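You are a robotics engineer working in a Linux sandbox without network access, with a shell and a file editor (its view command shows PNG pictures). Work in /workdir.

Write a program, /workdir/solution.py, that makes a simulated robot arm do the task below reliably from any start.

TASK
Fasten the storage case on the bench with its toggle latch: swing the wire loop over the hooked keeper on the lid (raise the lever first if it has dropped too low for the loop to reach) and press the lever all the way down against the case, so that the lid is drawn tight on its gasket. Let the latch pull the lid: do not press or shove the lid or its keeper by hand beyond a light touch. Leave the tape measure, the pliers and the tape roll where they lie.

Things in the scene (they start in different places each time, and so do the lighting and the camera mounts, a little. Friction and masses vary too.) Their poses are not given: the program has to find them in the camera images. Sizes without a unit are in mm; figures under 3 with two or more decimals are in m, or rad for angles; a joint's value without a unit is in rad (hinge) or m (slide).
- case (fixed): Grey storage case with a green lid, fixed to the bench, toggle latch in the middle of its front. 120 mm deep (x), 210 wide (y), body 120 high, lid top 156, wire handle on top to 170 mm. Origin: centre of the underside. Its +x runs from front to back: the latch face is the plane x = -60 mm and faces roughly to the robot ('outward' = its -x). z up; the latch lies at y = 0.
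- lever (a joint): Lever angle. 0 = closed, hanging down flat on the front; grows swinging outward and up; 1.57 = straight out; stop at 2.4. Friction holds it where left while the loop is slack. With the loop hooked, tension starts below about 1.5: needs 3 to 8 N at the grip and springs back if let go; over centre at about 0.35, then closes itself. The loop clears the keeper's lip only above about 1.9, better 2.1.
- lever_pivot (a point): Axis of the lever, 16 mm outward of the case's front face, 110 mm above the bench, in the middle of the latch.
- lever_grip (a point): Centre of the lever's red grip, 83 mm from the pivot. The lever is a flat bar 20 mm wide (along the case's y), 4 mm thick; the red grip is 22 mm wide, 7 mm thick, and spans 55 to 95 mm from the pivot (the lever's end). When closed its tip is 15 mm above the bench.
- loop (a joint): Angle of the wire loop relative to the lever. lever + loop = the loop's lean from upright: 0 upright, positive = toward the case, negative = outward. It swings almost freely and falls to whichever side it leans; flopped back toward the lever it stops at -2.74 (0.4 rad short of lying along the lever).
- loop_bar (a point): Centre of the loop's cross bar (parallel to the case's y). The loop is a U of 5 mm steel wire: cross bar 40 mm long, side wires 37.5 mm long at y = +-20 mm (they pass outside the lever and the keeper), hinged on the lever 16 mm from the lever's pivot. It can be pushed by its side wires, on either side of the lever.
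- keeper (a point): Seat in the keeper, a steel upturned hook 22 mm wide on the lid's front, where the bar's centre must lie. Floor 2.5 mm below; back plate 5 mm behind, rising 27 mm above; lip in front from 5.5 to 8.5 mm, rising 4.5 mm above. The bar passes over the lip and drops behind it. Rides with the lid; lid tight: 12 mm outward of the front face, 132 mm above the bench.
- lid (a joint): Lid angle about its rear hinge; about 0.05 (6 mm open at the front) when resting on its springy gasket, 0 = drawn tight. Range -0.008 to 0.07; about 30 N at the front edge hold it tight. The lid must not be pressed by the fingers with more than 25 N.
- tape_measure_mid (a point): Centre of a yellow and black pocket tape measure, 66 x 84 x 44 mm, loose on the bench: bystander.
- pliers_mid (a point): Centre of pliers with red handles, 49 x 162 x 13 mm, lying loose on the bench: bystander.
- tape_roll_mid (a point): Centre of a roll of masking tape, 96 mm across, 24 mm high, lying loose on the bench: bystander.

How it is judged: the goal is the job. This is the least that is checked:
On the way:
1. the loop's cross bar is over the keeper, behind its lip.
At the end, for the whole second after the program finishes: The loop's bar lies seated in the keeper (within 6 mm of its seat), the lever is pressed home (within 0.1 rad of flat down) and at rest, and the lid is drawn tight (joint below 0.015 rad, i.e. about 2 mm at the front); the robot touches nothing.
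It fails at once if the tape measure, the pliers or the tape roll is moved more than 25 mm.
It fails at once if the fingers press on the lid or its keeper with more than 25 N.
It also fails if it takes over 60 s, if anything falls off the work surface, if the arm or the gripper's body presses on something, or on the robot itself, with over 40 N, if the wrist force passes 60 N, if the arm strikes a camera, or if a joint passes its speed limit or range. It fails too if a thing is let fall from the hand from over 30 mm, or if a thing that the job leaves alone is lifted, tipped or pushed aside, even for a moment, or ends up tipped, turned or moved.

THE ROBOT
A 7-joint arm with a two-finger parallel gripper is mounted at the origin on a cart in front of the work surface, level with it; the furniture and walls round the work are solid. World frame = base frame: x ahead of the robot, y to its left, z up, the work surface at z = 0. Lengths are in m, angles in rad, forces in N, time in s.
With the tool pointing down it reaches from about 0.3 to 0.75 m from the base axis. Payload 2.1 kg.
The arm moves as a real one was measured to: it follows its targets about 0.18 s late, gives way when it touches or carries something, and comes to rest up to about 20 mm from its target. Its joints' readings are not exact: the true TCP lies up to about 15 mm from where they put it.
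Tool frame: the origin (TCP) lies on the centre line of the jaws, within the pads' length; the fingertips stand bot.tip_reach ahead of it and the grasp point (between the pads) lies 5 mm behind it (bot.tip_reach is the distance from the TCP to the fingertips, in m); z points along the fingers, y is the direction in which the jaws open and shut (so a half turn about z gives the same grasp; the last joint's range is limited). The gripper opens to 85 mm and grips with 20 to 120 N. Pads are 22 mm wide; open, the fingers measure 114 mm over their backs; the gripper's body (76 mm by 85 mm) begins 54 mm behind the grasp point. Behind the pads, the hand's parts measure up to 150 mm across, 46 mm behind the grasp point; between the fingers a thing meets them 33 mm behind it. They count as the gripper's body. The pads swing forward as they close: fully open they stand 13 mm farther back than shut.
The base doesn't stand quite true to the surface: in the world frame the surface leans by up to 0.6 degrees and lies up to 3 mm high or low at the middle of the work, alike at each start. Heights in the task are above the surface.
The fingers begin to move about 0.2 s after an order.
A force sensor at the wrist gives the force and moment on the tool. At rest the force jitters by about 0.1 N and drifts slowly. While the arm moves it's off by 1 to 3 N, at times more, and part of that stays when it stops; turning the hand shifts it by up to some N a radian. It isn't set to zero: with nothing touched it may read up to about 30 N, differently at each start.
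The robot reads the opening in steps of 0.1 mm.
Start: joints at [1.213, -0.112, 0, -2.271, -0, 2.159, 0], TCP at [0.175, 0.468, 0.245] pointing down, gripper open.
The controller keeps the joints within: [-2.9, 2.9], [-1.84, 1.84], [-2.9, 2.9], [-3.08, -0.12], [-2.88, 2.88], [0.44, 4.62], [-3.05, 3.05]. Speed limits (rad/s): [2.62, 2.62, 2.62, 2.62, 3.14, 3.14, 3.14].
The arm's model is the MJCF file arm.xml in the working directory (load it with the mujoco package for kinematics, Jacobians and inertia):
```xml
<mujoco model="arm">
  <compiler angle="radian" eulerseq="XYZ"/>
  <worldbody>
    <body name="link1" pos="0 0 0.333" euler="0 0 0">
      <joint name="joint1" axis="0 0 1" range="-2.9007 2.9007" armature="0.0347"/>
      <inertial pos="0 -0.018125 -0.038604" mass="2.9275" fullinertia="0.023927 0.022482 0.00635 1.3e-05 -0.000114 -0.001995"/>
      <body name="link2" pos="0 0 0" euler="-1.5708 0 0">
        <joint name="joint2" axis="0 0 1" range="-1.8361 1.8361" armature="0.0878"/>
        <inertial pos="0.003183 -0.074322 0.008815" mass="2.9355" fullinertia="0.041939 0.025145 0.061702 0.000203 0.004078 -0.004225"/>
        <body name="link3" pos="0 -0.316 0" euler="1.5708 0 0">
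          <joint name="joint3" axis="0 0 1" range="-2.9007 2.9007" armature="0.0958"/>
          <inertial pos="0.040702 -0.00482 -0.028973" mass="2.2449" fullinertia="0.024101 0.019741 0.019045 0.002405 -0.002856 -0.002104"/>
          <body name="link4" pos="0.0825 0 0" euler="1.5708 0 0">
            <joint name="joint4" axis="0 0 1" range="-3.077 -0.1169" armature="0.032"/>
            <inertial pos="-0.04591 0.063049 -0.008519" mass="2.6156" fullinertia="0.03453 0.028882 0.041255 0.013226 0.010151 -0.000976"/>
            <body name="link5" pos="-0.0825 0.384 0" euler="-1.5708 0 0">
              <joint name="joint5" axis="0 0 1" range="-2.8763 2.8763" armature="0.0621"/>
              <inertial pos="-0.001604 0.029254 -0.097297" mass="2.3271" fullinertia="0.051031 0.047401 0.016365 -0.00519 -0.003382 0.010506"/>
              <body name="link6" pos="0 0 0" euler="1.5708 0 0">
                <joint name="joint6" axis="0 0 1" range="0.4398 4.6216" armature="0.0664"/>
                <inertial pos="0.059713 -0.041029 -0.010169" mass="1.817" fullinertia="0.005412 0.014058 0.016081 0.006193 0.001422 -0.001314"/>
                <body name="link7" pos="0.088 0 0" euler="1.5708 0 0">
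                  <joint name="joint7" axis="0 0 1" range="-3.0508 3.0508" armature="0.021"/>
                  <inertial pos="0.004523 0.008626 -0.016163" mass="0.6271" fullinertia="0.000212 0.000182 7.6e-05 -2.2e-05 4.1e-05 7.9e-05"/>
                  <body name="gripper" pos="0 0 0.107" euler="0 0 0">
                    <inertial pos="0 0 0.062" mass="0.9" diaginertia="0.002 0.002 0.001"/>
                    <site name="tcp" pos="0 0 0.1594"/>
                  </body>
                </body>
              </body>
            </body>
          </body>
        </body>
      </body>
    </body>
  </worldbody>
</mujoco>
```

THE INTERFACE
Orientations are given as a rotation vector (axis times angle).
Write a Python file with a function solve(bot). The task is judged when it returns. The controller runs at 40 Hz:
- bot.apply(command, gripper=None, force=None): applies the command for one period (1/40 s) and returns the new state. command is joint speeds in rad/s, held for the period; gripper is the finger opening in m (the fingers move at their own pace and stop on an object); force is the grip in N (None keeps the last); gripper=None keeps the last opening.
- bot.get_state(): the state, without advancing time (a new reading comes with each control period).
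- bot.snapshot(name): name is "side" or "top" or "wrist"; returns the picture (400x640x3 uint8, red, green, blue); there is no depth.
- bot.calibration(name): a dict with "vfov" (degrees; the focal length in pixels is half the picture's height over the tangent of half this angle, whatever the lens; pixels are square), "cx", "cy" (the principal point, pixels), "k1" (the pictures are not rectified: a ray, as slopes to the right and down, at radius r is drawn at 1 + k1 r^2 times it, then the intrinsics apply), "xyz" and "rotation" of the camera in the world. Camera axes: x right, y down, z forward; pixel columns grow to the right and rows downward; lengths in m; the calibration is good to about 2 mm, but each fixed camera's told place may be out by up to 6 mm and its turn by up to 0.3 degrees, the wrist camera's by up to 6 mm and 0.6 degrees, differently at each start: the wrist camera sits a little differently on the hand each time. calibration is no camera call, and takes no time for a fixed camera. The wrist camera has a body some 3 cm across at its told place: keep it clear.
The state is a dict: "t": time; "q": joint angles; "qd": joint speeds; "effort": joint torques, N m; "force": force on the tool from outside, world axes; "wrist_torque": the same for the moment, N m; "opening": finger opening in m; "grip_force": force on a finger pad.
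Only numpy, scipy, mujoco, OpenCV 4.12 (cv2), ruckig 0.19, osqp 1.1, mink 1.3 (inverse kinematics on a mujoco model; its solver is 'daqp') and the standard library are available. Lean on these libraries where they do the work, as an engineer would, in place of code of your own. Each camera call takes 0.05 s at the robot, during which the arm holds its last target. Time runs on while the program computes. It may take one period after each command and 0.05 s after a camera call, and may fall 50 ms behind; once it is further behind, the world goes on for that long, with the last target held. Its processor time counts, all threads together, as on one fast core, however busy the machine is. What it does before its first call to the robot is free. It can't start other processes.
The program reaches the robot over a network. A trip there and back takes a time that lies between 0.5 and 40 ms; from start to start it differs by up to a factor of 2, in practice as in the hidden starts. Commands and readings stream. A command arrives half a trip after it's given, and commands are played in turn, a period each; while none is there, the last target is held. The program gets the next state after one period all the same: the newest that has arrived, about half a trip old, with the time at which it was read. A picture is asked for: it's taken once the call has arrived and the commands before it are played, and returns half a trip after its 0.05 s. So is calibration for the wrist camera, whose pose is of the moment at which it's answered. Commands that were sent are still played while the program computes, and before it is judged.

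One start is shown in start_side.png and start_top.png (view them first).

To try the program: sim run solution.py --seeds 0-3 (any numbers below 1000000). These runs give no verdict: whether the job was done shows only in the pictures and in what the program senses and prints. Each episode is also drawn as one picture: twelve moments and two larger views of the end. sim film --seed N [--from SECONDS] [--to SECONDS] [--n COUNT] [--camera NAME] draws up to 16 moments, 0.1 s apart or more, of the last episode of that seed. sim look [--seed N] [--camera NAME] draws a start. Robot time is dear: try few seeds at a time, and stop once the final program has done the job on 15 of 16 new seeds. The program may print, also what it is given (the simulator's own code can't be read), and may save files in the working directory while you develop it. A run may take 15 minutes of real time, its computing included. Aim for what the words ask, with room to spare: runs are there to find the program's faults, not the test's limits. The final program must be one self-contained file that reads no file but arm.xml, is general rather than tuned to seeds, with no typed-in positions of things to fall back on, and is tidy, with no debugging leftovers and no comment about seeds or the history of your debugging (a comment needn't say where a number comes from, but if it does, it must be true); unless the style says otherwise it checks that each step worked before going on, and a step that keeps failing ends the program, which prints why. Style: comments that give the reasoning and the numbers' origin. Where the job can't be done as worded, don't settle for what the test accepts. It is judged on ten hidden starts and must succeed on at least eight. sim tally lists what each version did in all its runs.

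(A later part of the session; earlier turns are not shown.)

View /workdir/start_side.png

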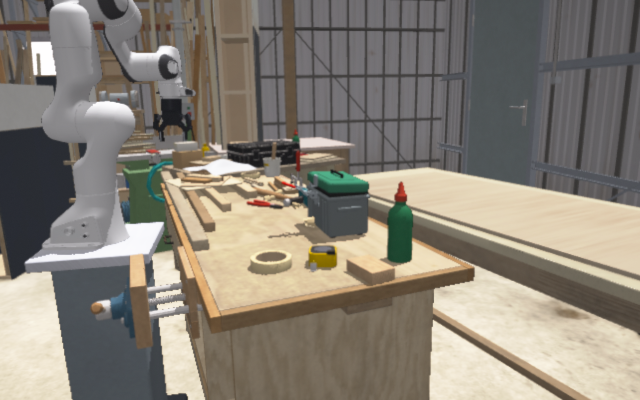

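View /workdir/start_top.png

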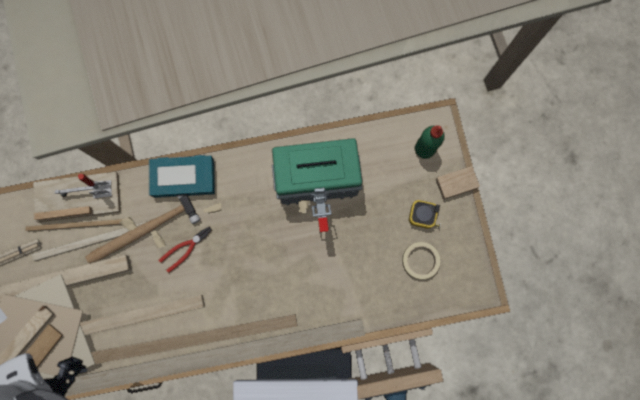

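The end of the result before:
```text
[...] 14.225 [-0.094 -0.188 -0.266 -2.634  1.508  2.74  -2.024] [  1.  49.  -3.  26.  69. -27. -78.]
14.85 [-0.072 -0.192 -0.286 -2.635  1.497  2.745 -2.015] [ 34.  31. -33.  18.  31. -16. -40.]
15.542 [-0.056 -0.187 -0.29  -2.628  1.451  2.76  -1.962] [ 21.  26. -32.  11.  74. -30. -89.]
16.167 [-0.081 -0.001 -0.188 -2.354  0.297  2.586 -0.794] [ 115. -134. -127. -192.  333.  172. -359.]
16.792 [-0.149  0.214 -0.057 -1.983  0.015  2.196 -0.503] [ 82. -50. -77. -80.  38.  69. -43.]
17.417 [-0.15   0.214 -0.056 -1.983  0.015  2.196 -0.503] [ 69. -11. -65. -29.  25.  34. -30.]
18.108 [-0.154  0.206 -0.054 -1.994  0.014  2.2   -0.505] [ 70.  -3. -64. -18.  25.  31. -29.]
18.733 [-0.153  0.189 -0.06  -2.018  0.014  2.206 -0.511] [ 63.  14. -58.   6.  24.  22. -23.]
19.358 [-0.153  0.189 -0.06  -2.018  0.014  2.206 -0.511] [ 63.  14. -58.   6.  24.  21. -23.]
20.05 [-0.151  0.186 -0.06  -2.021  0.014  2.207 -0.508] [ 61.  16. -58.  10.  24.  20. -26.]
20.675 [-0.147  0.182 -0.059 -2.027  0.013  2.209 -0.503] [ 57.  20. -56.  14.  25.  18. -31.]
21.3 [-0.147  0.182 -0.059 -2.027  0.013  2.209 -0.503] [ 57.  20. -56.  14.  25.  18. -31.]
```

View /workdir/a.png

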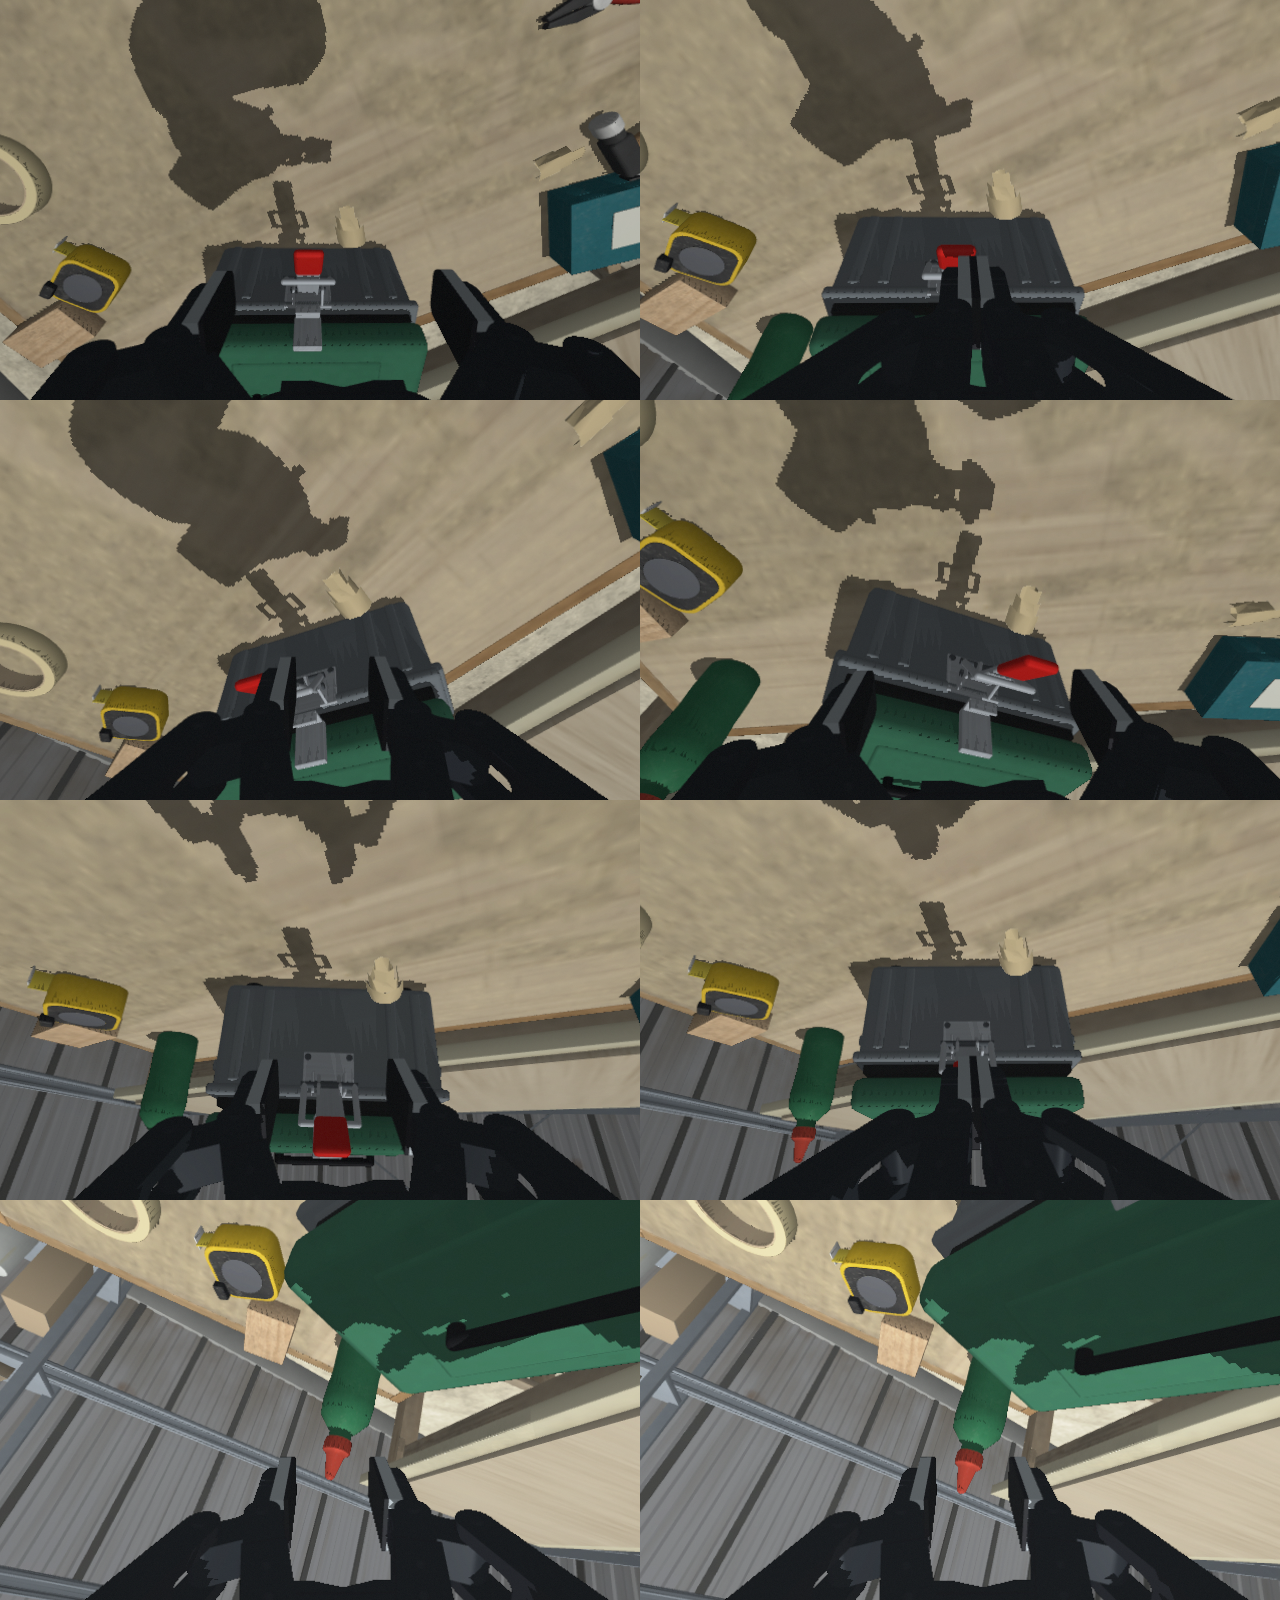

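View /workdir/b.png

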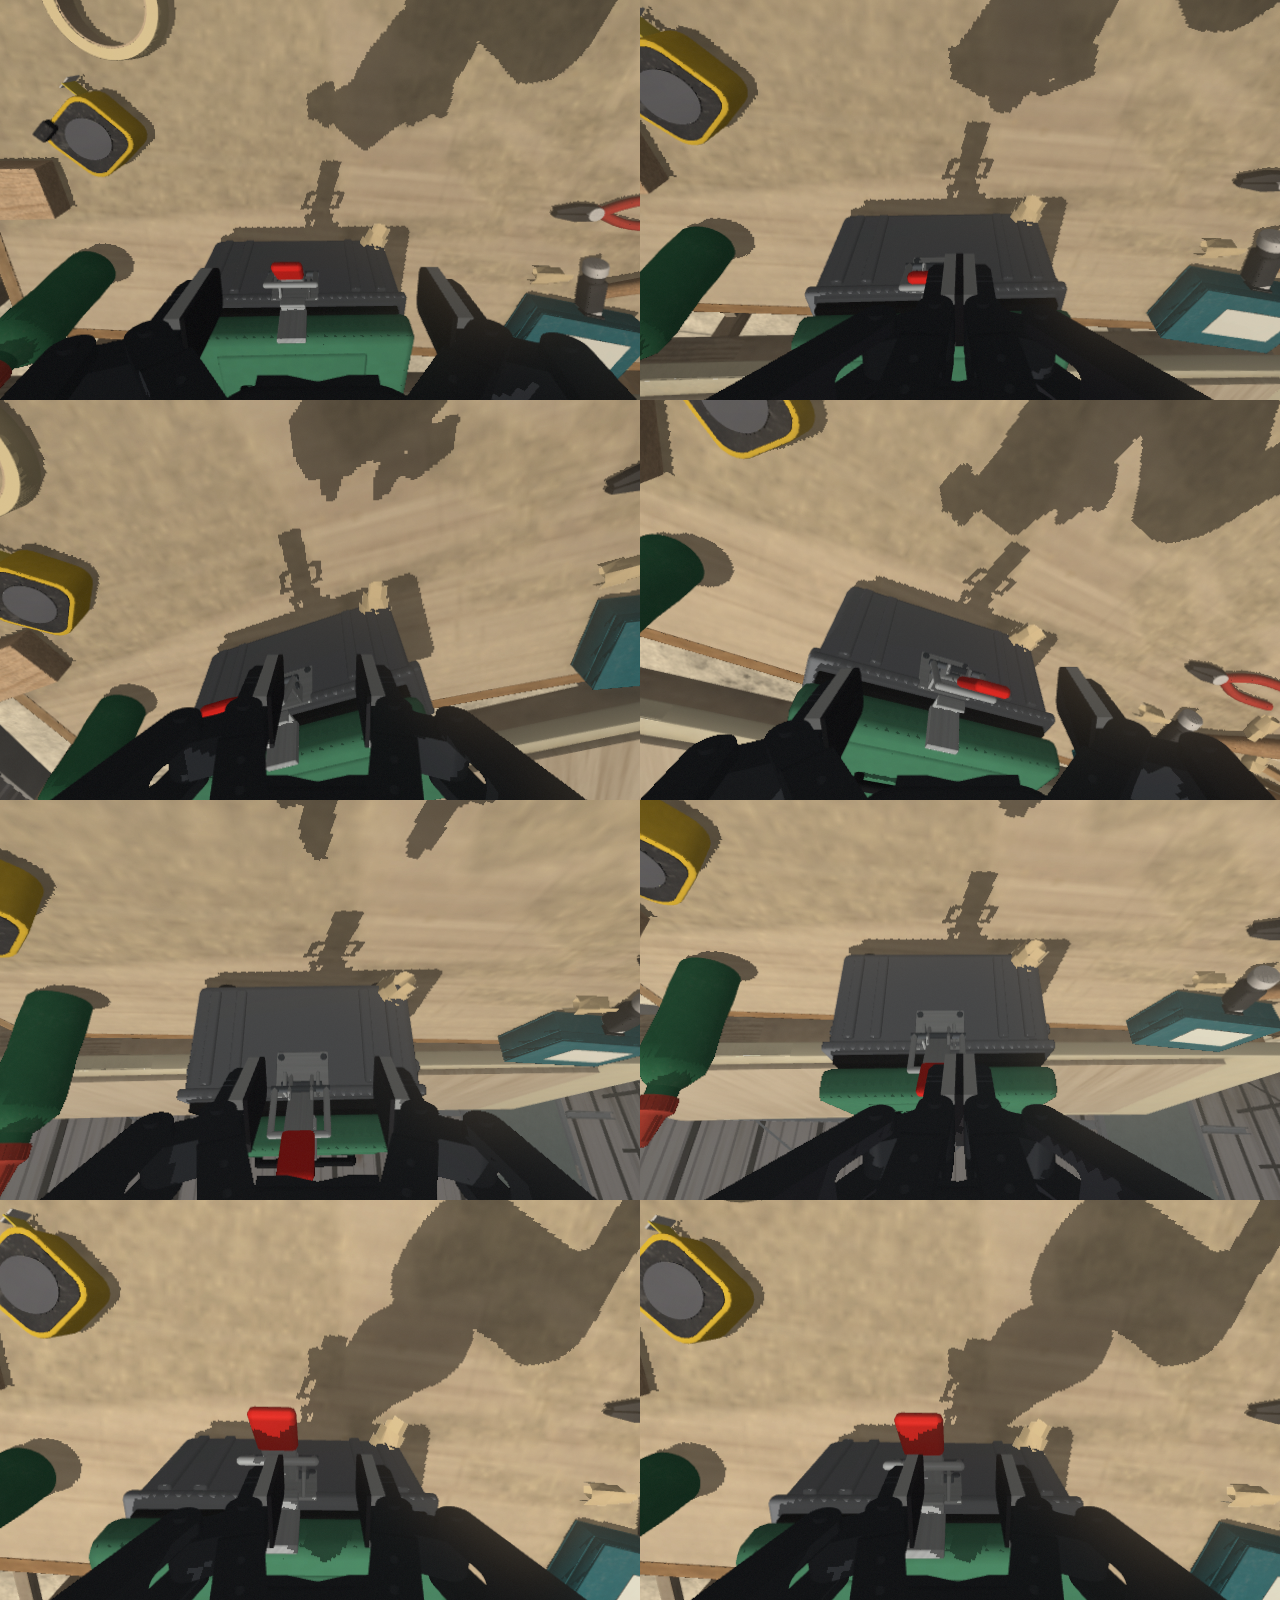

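```bash
cd /workdir; cat > dev/id.py <<'E'
import pickle,numpy as np,mujoco
import matplotlib; 
E
python -c "import matplotlib" ; cat > dev/id.py <<'E'
import pickle,numpy as np,mujoco
from scipy.optimize import least_squares
np.set_printoptions(precision=3,suppress=True,linewidth=150)
m=mujoco.MjModel.from_xml_path('arm.xml');d=mujoco.MjData(m)
for f,N in (('689',540),('688',800)):
  log=pickle.load(open(f'dev/e1_{f}.pk','rb'))[0][:N]
  t=np.array([l['t'] for l in log]);q=np.array([l['q'] for l in log]);qc=np.array([l['qc'] for l in log]);qd=np.array([l['qd'] for l in log]);ef=np.array([l['effort'] for l in log])
  print(np.round(np.diff(t)[:12],3)); print(qc[:4]-q[0])
  G=[];J=[];M=[]
  for a,b in zip(q,qd):
    d.qpos[:]=a;d.qvel[:]=b;mujoco.mj_forward(m,d);G.append(d.qfrc_bias.copy());j=np.zeros((6,7));mujoco.mj_jacSite(m,d,j[:3],j[3:],0);J.append(j)
    mm=np.zeros((7,7));mujoco.mj_fullM(m,mm,d.qM) if hasattr(d,'qM') and False else None
  G=np.array(G);J=np.array(J)
  for j in range(7):
    best=None
    for lag in range(0,5):
      e=(np.roll(qc,lag,0)-q)[60:,j];v=qd[60:,j];mv=abs(v)>.03;acc=np.gradient(np.convolve(qd[:,j],np.ones(3)/3,'same'),.025)[60:]
      A=np.c_[v,np.sign(v),np.ones(len(v)),acc][mv];x,*_=np.linalg.lstsq(A,e[mv],rcond=None);r=np.std(A@x-e[mv])
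      if best is None or r<best[0]:best=(r,lag,x)
      if lag==0:x0=x
    print(j,'rms %.4f'%best[0],best[1],best[2],x0)
  for lag in range(4):
    E=(np.roll(qc,lag,0)-q)
    def res(x):
      e=E+x[18:25]
      Kx=np.r_[[x[14]]*3,[x[15]]*3];Dx=np.r_[[x[16]]*3,[x[17]]*3]
      tau=x[:7]*e-x[7:14]*qd+np.einsum('nij,ni->nj',J,Kx*np.einsum('nij,nj->ni',J,e)-Dx*np.einsum('nij,nj->ni',J,qd))
      return (tau-(ef-G))[60:].ravel()
    r=least_squares(res,np.r_[[30]*7,[4]*7,400,15,30,2,np.zeros(7)]);print(lag,np.std(r.fun),r.x)
E
python dev/id.py; for s in $(seq 10 29); do sim look --seed $s --camera side; done | tail -1
```

```text
[0.025 0.025 0.025 0.025 0.025 0.025 0.025 0.025 0.025 0.025 0.025 0.025]
[[-0.097 -0.     0.095  0.     0.012 -0.    -0.009]
 [-0.177 -0.002  0.174  0.     0.022 -0.    -0.017]
 [-0.245 -0.003  0.24  -0.     0.031 -0.    -0.023]
 [-0.302 -0.005  0.296 -0.     0.038 -0.    -0.029]]
0 rms 0.0086 2 [ 0.12   0.01  -0.048  0.006] [ 0.139  0.012 -0.05   0.011]
1 rms 0.0094 4 [ 0.125  0.021 -0.012  0.006] [ 0.2    0.024 -0.012  0.019]
2 rms 0.0068 3 [0.125 0.007 0.05  0.003] [0.14  0.019 0.052 0.012]
3 rms 0.0107 0 [0.175 0.023 0.005 0.025] [0.175 0.023 0.005 0.025]
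4 rms 0.0046 3 [ 0.092  0.022 -0.002  0.003] [0.145 0.025 0.001 0.01 ]
5 rms 0.0057 4 [ 0.092  0.019 -0.016  0.001] [ 0.186  0.02  -0.016  0.013]
6 rms 0.0077 3 [ 0.106  0.034 -0.002  0.004] [ 0.167  0.042 -0.007  0.013]
0 0.32364580143375304 [ 16.146  32.855  17.387  19.5    18.209  21.406   7.105   1.143   6.079   1.637   3.277   1.961   3.333   0.803 180.356  -3.013  29.235  -0.371
   0.045  -0.014  -0.047  -0.001   0.008  -0.002   0.071]
1 0.26714508452867763 [ 22.26   36.163  24.821  21.866  23.448  26.149   9.512   2.158   6.55    2.854   3.906   2.593   3.608   1.077 207.261  -3.622  28.294  -0.388
   0.046  -0.012  -0.046  -0.001   0.007  -0.      0.045]
2 0.20401023580018754 [ 30.905  39.215  37.588  24.365  29.694  29.994  12.502   3.434   6.819   4.711   4.449   3.148   3.499   1.338 229.529  -3.432  24.936  -0.255
   0.047  -0.011  -0.045  -0.002   0.006   0.001   0.022]
3 0.17616596096242457 [ 38.252  41.563  54.045  26.837  34.625  31.3    14.928   4.159   6.764   6.512   4.778   3.191   2.858   1.39  243.703  -1.485  19.402   0.091
   0.048  -0.01   -0.045  -0.002   0.005   0.001   0.008]
[0.025 0.025 0.025 0.025 0.025 0.025 0.025 0.025 0.025 0.025 0.025 0.025]
[[-0.097 -0.     0.095 -0.     0.012 -0.    -0.009]
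 [-0.177 -0.002  0.174 -0.     0.022 -0.    -0.017]
 [-0.245 -0.003  0.24  -0.     0.031 -0.    -0.023]
 [-0.302 -0.005  0.296 -0.     0.038 -0.    -0.029]]
0 rms 0.0079 2 [ 0.1    0.019 -0.053  0.008] [ 0.144  0.019 -0.054  0.015]
1 rms 0.0066 4 [ 0.17   0.019 -0.011  0.012] [ 0.238  0.022 -0.009  0.03 ]
2 rms 0.0063 1 [0.146 0.013 0.048 0.013] [0.168 0.013 0.048 0.016]
3 rms 0.0066 3 [0.155 0.019 0.005 0.007] [0.211 0.024 0.007 0.02 ]
4 rms 0.0039 4 [ 0.065  0.024 -0.003  0.001] [ 0.158  0.026 -0.003  0.012]
5 rms 0.0067 4 [ 0.09   0.018 -0.009  0.   ] [ 0.179  0.019 -0.011  0.013]
6 rms 0.0087 3 [0.101 0.031 0.004 0.004] [0.166 0.036 0.005 0.014]
0 0.276744641193159 [ 30.917  30.46   40.84   24.299  21.107  24.528  10.46    5.14    5.635   6.624   5.3     2.994   3.332   1.545 172.614  -3.579  27.569  -0.421
   0.046  -0.02   -0.043  -0.006  -0.004   0.004  -0.008]
1 0.21378619525843617 [ 35.371  33.413  47.686  27.736  25.837  28.847  12.913   5.515   6.01    7.295   5.896   3.261   3.572   1.728 197.124  -4.21   26.523  -0.447
   0.047  -0.017  -0.044  -0.005  -0.002   0.004  -0.006]
2 0.1670064063591234 [ 38.58   36.307  52.824  30.246  29.726  32.41   15.261   5.408   6.224   7.259   6.062   3.18    3.463   1.769 219.346  -5.194  24.458  -0.483
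   0.048  -0.014  -0.045  -0.004  -0.001   0.003  -0.006]
3 0.1692346016687322 [ 39.981  38.798  55.008  31.083  31.749  34.482  16.953   4.773   6.184   6.385   5.666   2.69    2.948   1.604 236.911  -6.196  21.389  -0.463
   0.049  -0.013  -0.045  -0.003  -0.001   0.003  -0.006]
picture: /workdir/pics/look_28.png
Traceback (most recent call last):
  File "<string>", line 1, in <module>
    import matplotlib
ModuleNotFoundError: No module named 'matplotlib'
```

```bash
cd /workdir; ls pics; python - <<'E'
import cv2,numpy as np
T=[]
for i in range(9,29):
    im=cv2.imread(f'pics/look_{i}.png');h=cv2.cvtColor(im,cv2.COLOR_BGR2HSV)
    T.append(cv2.resize(im[150:260,260:400],None,fx=2.6,fy=2.6,interpolation=cv2.INTER_CUBIC))
cv2.imwrite('m.png',np.vstack([np.hstack(T[i:i+5]) for i in range(0,20,5)]))
import pickle
T=[]
for f in ('689','688'):
  pics=pickle.load(open(f'dev/e1_{f}.pk','rb'))[1]
  T.append(np.hstack([cv2.resize(pics[k][0][220:400,190:470,::-1],None,fx=3,fy=3,interpolation=cv2.INTER_CUBIC) for k in (0,3)]))
cv2.imwrite('a.png',np.vstack(T))
E
```

View /workdir/m.png

View /workdir/a.png

```text
film_3_0.png
film_3_1.png
look_1.png
look_10.png
look_11.png
look_12.png
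look_13.png
look_14.png
look_15.png
look_16.png
look_17.png
look_18.png
look_19.png
look_2.png
look_20.png
look_21.png
look_22.png
look_23.png
look_24.png
look_25.png
look_26.png
look_27.png
look_28.png
look_3.png
look_4.png
look_5.png
look_6.png
look_7.png
look_8.png
look_9.png
```

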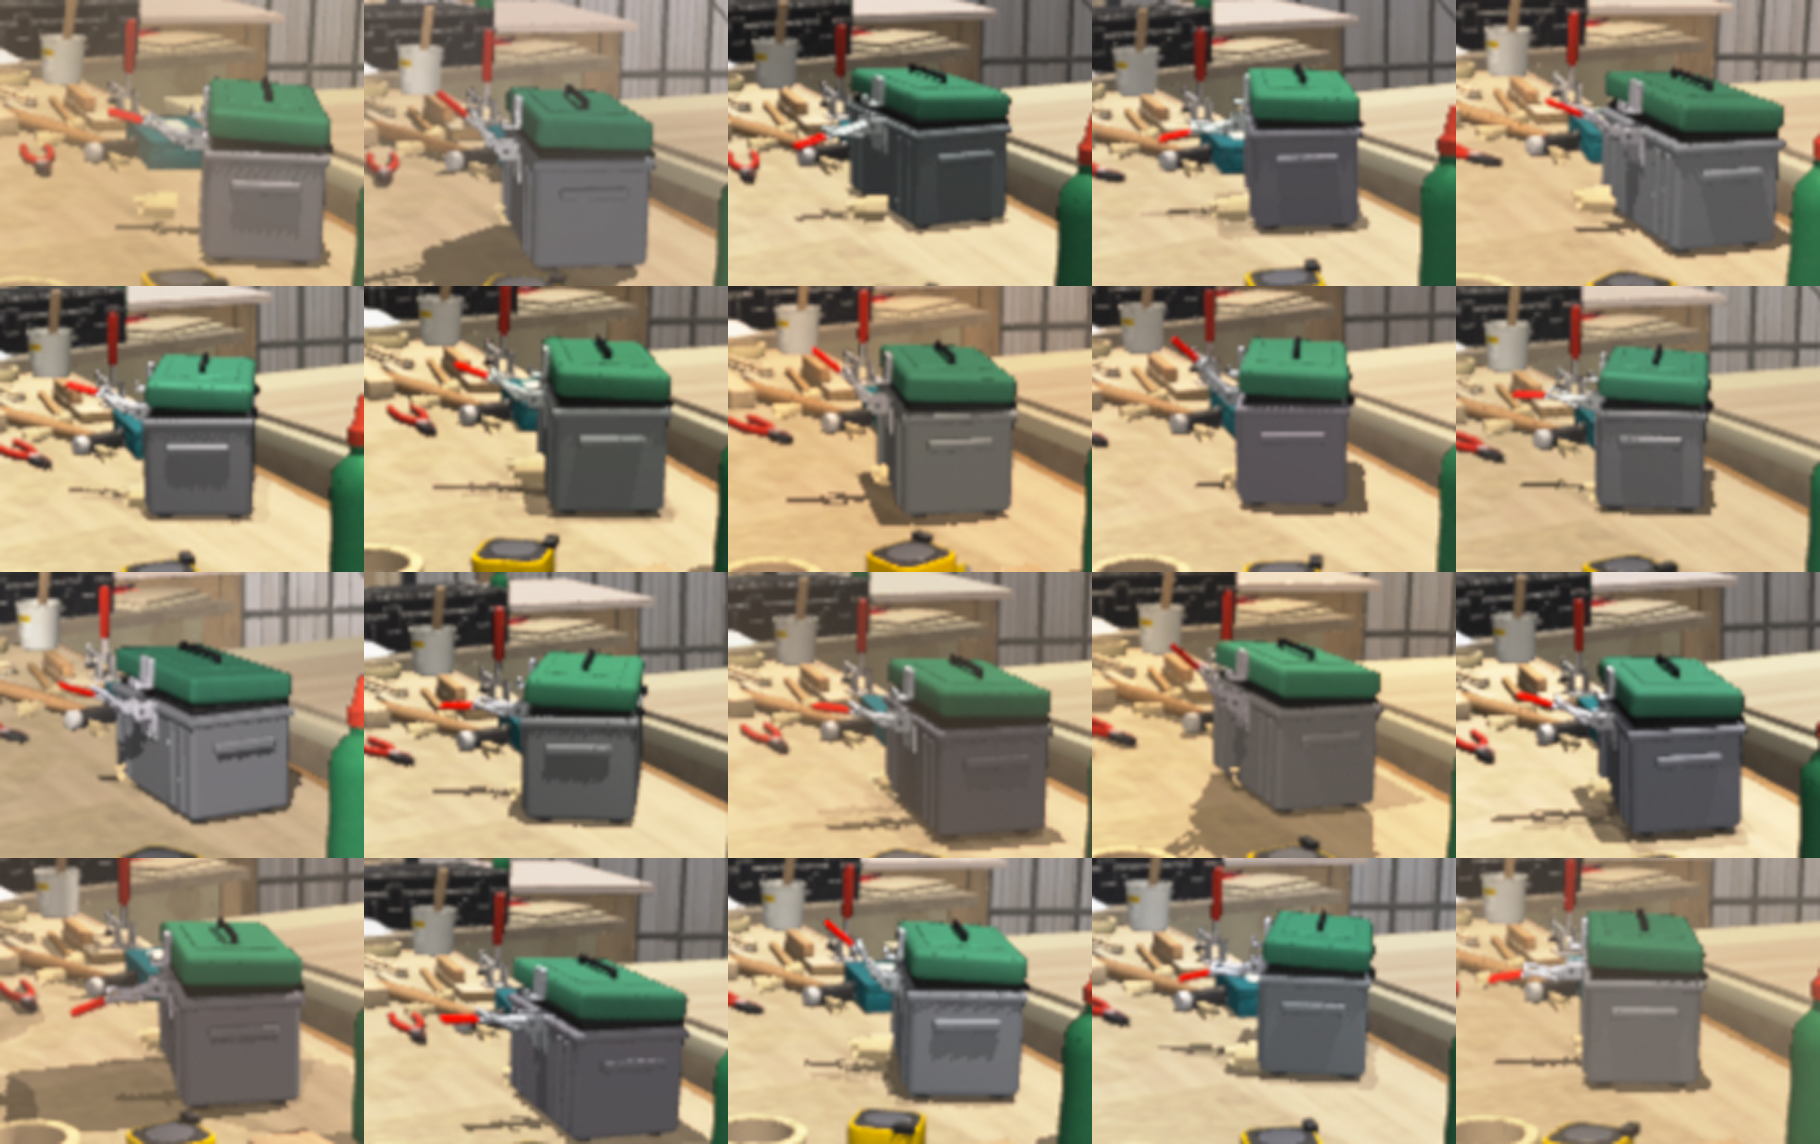

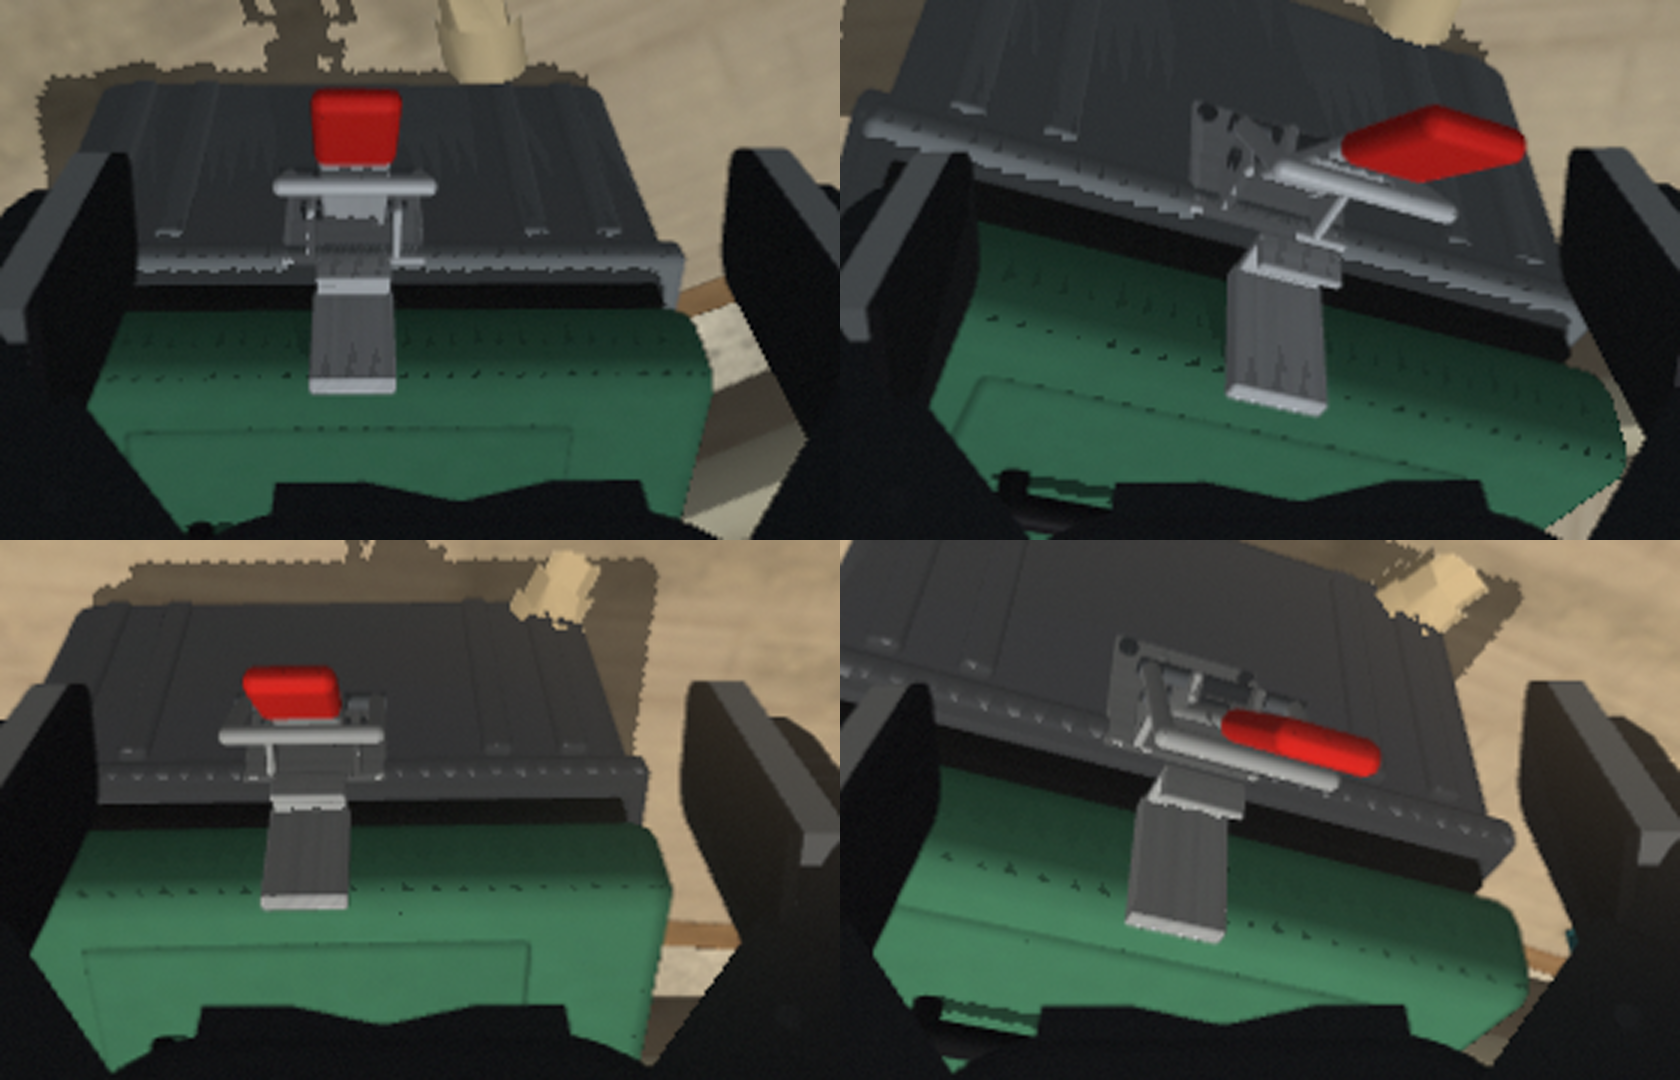

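```bash
cd /workdir; cat > dev/tune.py <<'E'
import pickle,numpy as np,mujoco,itertools
np.set_printoptions(precision=3,suppress=True,linewidth=150)
m=mujoco.MjModel.from_xml_path('arm.xml');d=mujoco.MjData(m)
for f,N in (('689',540),('688',800)):
  log=pickle.load(open(f'dev/e1_{f}.pk','rb'))[0][:N]
  q=np.array([l['q'] for l in log]);qd=np.array([l['qd'] for l in log]);ef=np.array([l['effort'] for l in log])
  acc=np.gradient(np.apply_along_axis(lambda v:np.convolve(v,np.ones(5)/5,'same'),0,qd),.025,axis=0);G=[]
  for a,b,c in zip(q,qd,acc):
    d.qpos[:]=a;d.qvel[:]=b;d.qacc[:]=c;mujoco.mj_inverse(m,d);G.append(d.qfrc_inverse.copy())
  r=ef-np.array(G)
  for j in range(7):
    mv=abs(qd[:,j])>.02;mv[:30]=0;A=np.c_[np.sign(qd[:,j]),qd[:,j],np.ones(len(q))][mv];x=np.linalg.lstsq(A,r[mv,j],rcond=None)[0]
    s=[np.mean((np.sign(qd[:,j])*(r[:,j]-x[2]))[(abs(qd[:,j])>a)&(abs(qd[:,j])<b)]) for a,b in((.008,.02),(.02,.05),(.05,.15),(.15,.5))]
    print(j,x,np.std(A@x-r[mv,j]).round(2),np.array(s))
  print('noise',np.std(np.diff(q[140:150],axis=0),axis=0)*1000)
E
python dev/tune.py
cat > dev/vis.py <<'E'
import pickle,numpy as np,cv2
T=[]
for f in ('689','688'):
  pics=pickle.load(open(f'dev/e1_{f}.pk','rb'))[1]
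  im=pics[0][0]
  for (x,y) in ((300,365),(250,335),(300,265),(300,340),(280,250),(215,290),(225,300),(100,370),(400,100),(230,80)): print(im[y,x],end='')
  print()
  mx=np.maximum(pics[0][0],pics[3][0])
  T.append(np.hstack([cv2.resize((255*(mx[255:345,a:a+100,::-1]/255)**.6).astype('u1'),None,fx=7,fy=7,interpolation=0) for a in (160,400)]))
cv2.imwrite('a.png',np.vstack(T))
E
python dev/vis.py
```

View /workdir/a.png

```text
0 [ 0.756  0.161 -0.334] 0.21 [0.753 0.763 0.784 0.747]
1 [ 1.061  0.749 -1.653] 0.31 [1.07  1.133 1.148 1.269]
2 [ 0.7    0.352 -0.019] 0.12 [0.66  0.665 0.73  0.844]
3 [0.942 0.497 0.92 ] 0.2 [0.845 0.855 1.071 1.07 ]
4 [ 0.839  0.069 -0.056] 0.08 [0.844 0.826 0.84  0.865]
5 [ 0.527  0.109 -0.048] 0.04 [0.557 0.536 0.538 0.556]
6 [0.528 0.018 0.001] 0.05 [0.518 0.522 0.527 0.537]
noise [0.035 0.031 0.044 0.05  0.034 0.018 0.044]
0 [ 0.751  0.145 -0.385] 0.1 [0.823 0.782 0.76  0.761]
1 [ 1.042  0.18  -1.711] 0.14 [0.979 1.046 1.088 1.095]
2 [ 0.671  0.346 -0.055] 0.09 [0.623 0.665 0.73  0.789]
3 [1.07  0.107 0.995] 0.13 [1.079 1.092 1.057 1.113]
4 [ 0.835  0.102 -0.131] 0.03 [0.842 0.846 0.867 0.864]
5 [ 0.565  0.049 -0.046] 0.04 [0.549 0.552 0.573 0.582]
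6 [0.503 0.014 0.004] 0.05 [0.509 0.512 0.51  0.498]
noise [0.026 0.031 0.026 0.023 0.03  0.031 0.028]
[45 87 67][24 49 37][154  25  22][74 77 80][42 45 48][53 56 57][12 11 14][15 17 20][140 129 104][72 66 56]
[ 66 119  87][43 78 57][115  23  18][161 161 158][53 53 52][11 11 12][60 60 61][16 15 16][89 79 63][173 152 118]
```

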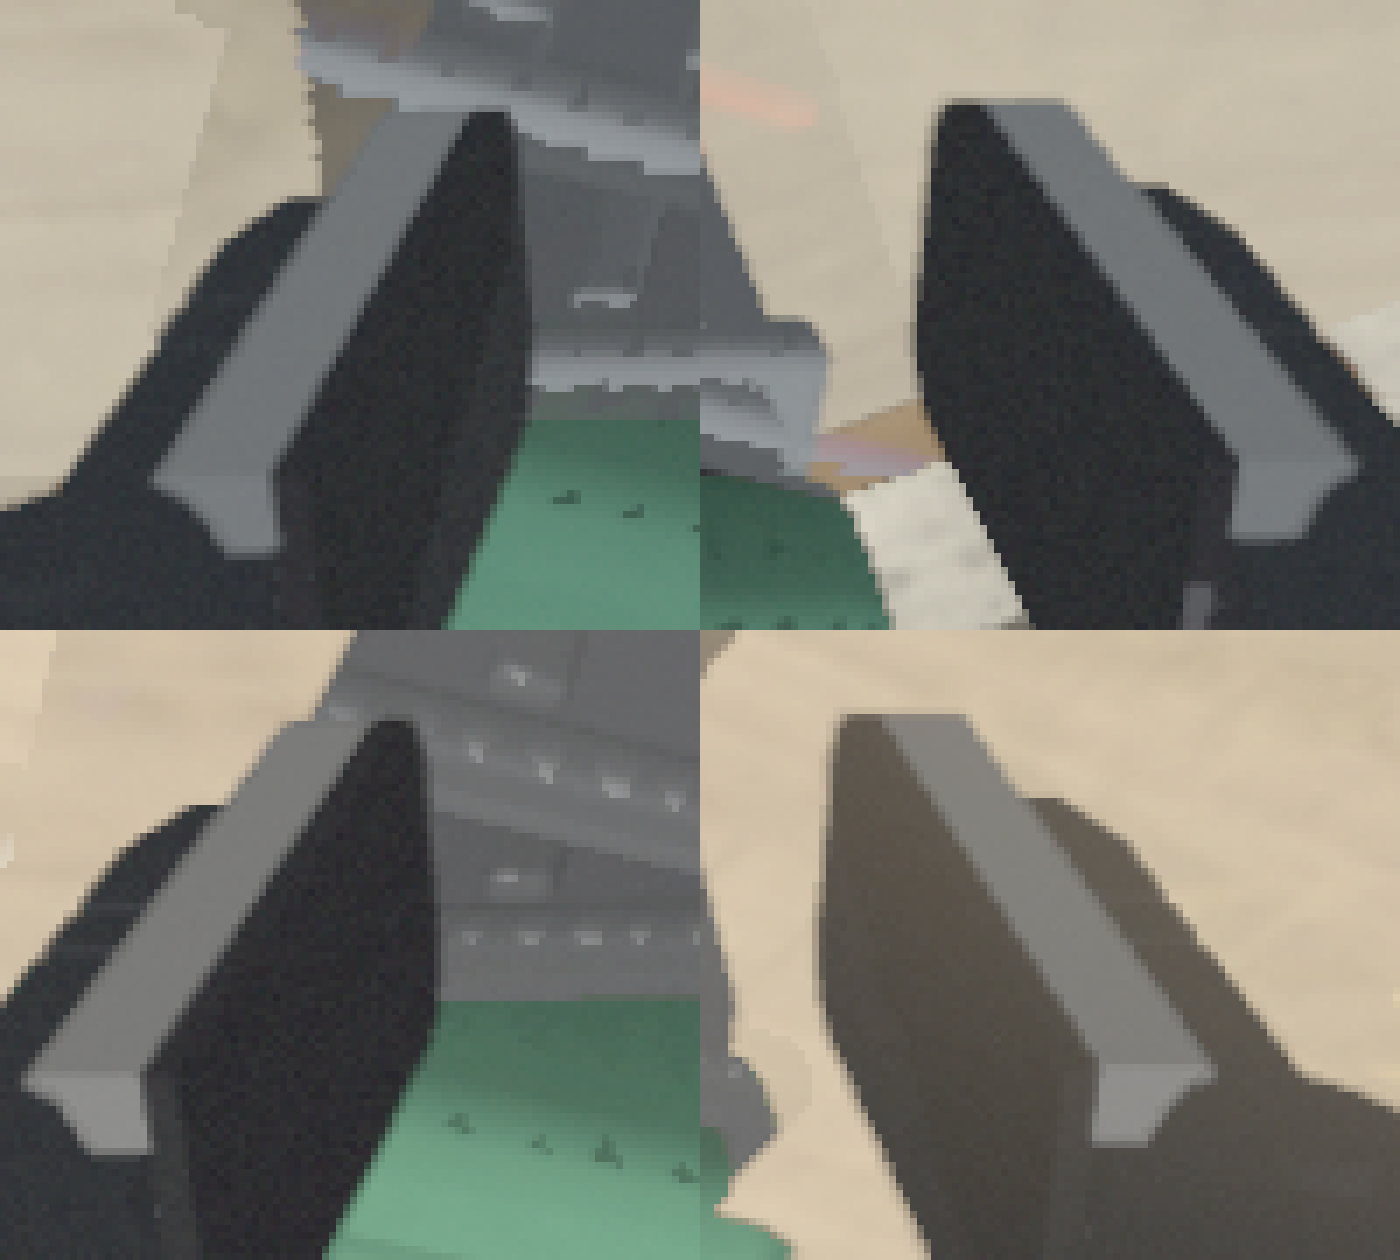

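```bash
cd /workdir; cat > dev/fake.py <<'E'
import numpy as np,mujoco
class Fake:
    tip_reach=.014
    def __init__(s,delay=3,kx=250,fs=1,q0=(1.213,-.112,0,-2.271,0,2.159,0)):
        s.m=m=mujoco.MjModel.from_xml_path('arm.xml');m.opt.timestep=.00125;m.opt.gravity[:]=0;s.d=mujoco.MjData(m)
        m.dof_frictionloss[:]=fs*np.array([.75,1.05,.7,1,.84,.55,.52]);m.dof_solimp[:,:2]=[.99,.999];m.dof_damping[:]=np.array([4.6,6.3,6,5.3,3,2.8,1.4])
        s.d.qpos[:]=q0;s.qc=np.array(q0,float);s.buf=[s.qc.copy()]*delay;s.kx=kx;s.ext=np.zeros(3);s.t=0;s.log=[]
    def get_state(s): return dict(t=s.t,q=s.d.qpos+np.random.randn(7)*2e-5,qd=s.d.qvel+np.random.randn(7)*.003,force=s.ext.copy(),opening=.085,grip_force=0)
    def apply(s,v,gripper=None,force=None):
        s.qc=s.qc+np.clip(v,-2.62,2.62)*.025;s.buf.append(s.qc.copy());qc=s.buf.pop(0);m,d=s.m,s.d;J=np.zeros((3,7))
        for i in range(20):
            mujoco.mj_step1(m,d);mujoco.mj_jacSite(m,d,J,None,0);e=qc-d.qpos
            d.qfrc_applied[:]=np.array([39,38,53,30,31,32,15])*e+J.T@(s.kx*J@e-22*J@d.qvel+s.ext)+d.qfrc_bias+np.array([.35,1.7,0,-.95,.1,.05,0]);mujoco.mj_step2(m,d)
        s.t+=.025;s.log.append(d.site_xpos[0].copy());return s.get_state()
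E
cat > dev/tune.py <<'E'
import sys;sys.path.insert(0,'dev')
from fake import *
import itertools
np.set_printoptions(precision=1,suppress=True,linewidth=150)
m=mujoco.MjModel.from_xml_path('arm.xml');d=mujoco.MjData(m)
def fk(q): d.qpos[:]=q;mujoco.mj_kinematics(m,d);mujoco.mj_comPos(m,d);return d.site_xpos[0].copy()
q0=np.array([-.1,.2,0,-2.0,0,2.2,-.3]);Q=[q0]*20;ends=[];q=q0.copy()
for dp,T in (((0,.03,-.08),1.2),((.05,.015,0),1.5),((0,.003,.002),.4),((-.05,-.01,.06),1.5),((0,0,-.06),1),((-.1,0,.08),1.2)):
    N=int(T*40);x=np.linspace(0,1,N+1);x=np.diff(x**3*(10-15*x+6*x*x))
    for a in x:
        fk(q);J=np.zeros((6,7));mujoco.mj_jacSite(m,d,J[:3],J[3:],0);J[:,[2,4]]=0;q=q+np.linalg.pinv(J,1e-6)@np.r_[np.array(dp)*a,0,0,0];Q.append(q)
    Q+=[q]*24;ends.append(len(Q)-1)
Q=np.array(Q);P=np.array([fk(q) for q in Q])
FR=np.array([.75,1.05,.7,1,.84,.55,.52]);KQ=np.array([39,38,53,30,31,32,15])
def run(kp,ki,ff,e0,lead,D,**kw):
    b=Fake(q0=q0,**kw);qc=q0.copy();I=np.zeros(7);s=b.get_state()
    for k in range(len(Q)):
        v=(Q[k]-Q[max(k-1,0)])*40;e=Q[max(k-D,0)]-s['q'];I+=ki*.025*e
        fk(Q[k]);J=np.zeros((3,7));mujoco.mj_jacSite(m,d,J,None,0)
        f=np.linalg.solve(np.diag(KQ)+250*J.T@J,ff*FR*np.tanh(v/.01+e/e0))
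        n=Q[k]+lead*v+kp*e+I+f;s=b.apply((n-qc)*40);qc=n
    L=np.array(b.log);E=np.linalg.norm(L[D:]-P[:-D],axis=1)*1000
    ee=[np.linalg.norm(L[i]-P[i])*1000 for i in ends];sp=[np.linalg.norm(L[i]-L[i-1])*40000 for i in ends]
    return np.array([E[60:].mean(),E[60:].max(),np.mean(ee),np.max(ee),np.max(sp)])
R=[]
for p in itertools.product((.5,1,1.5),(1.5,3),(.7,.95),(.004,.012),(.13,),(4,)):
    r=np.max([run(*p,delay=2,fs=.85),run(*p,delay=4,fs=1.15)],0);print(p,r)
print(run(0,0,0,1,0,7))
E
time python dev/tune.py
```

```text
(0.5, 1.5, 0.7, 0.004, 0.13, 4) [ 3.6 12.7  1.8  2.2 15.9]
(0.5, 1.5, 0.7, 0.012, 0.13, 4) [ 3.8 13.1  2.4  3.3 14.2]
(0.5, 1.5, 0.95, 0.004, 0.13, 4) [ 3.5 12.8  1.7  2.3 31.6]
(0.5, 1.5, 0.95, 0.012, 0.13, 4) [ 3.7 12.9  2.5  4.6 24.6]
(0.5, 3, 0.7, 0.004, 0.13, 4) [ 4.2 15.6  2.1  3.6 46.3]
(0.5, 3, 0.7, 0.012, 0.13, 4) [ 4.6 16.2  3.1  5.  42.2]
(0.5, 3, 0.95, 0.004, 0.13, 4) [ 4.2 14.9  1.4  3.1 61.1]
(0.5, 3, 0.95, 0.012, 0.13, 4) [ 4.4 14.8  2.9  5.  58.2]
(1, 1.5, 0.7, 0.004, 0.13, 4) [ 3.  11.5  1.3  2.  20. ]
(1, 1.5, 0.7, 0.012, 0.13, 4) [ 3.2 12.1  1.3  2.  17.6]
(1, 1.5, 0.95, 0.004, 0.13, 4) [ 2.8 12.3  1.8  4.4 23.6]
(1, 1.5, 0.95, 0.012, 0.13, 4) [ 2.8 11.4  1.2  2.7 21.3]
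(1, 3, 0.7, 0.004, 0.13, 4) [ 3.6 14.4  2.6  5.5 43.1]
(1, 3, 0.7, 0.012, 0.13, 4) [ 3.8 13.9  1.6  2.6 42.4]
(1, 3, 0.95, 0.004, 0.13, 4) [ 3.8 17.4  3.8  9.4 47.1]
(1, 3, 0.95, 0.012, 0.13, 4) [ 4.2 15.1  3.2  6.6 59.2]
(1.5, 1.5, 0.7, 0.004, 0.13, 4) [ 3.8 19.8  2.9  6.1 32.3]
(1.5, 1.5, 0.7, 0.012, 0.13, 4) [ 2.8 13.   1.3  1.8  0.7]
(1.5, 1.5, 0.95, 0.004, 0.13, 4) [ 2.9 15.1  2.2  4.6 26.2]
(1.5, 1.5, 0.95, 0.012, 0.13, 4) [ 3.5 15.1  3.1  5.4 52.6]
(1.5, 3, 0.7, 0.004, 0.13, 4) [ 4.  16.5  3.3  6.  75.9]
(1.5, 3, 0.7, 0.012, 0.13, 4) [ 4.7 24.8  3.5  8.1 85.8]
(1.5, 3, 0.95, 0.004, 0.13, 4) [  6.9  40.3  11.2  39.3 151.1]
(1.5, 3, 0.95, 0.012, 0.13, 4) [ 3.  14.5  1.9  4.7  3.6]
[ 9.6 22.5  8.4 11.8  0.7]

real	0m11.019s
user	0m11.228s
sys	0m0.028s
```

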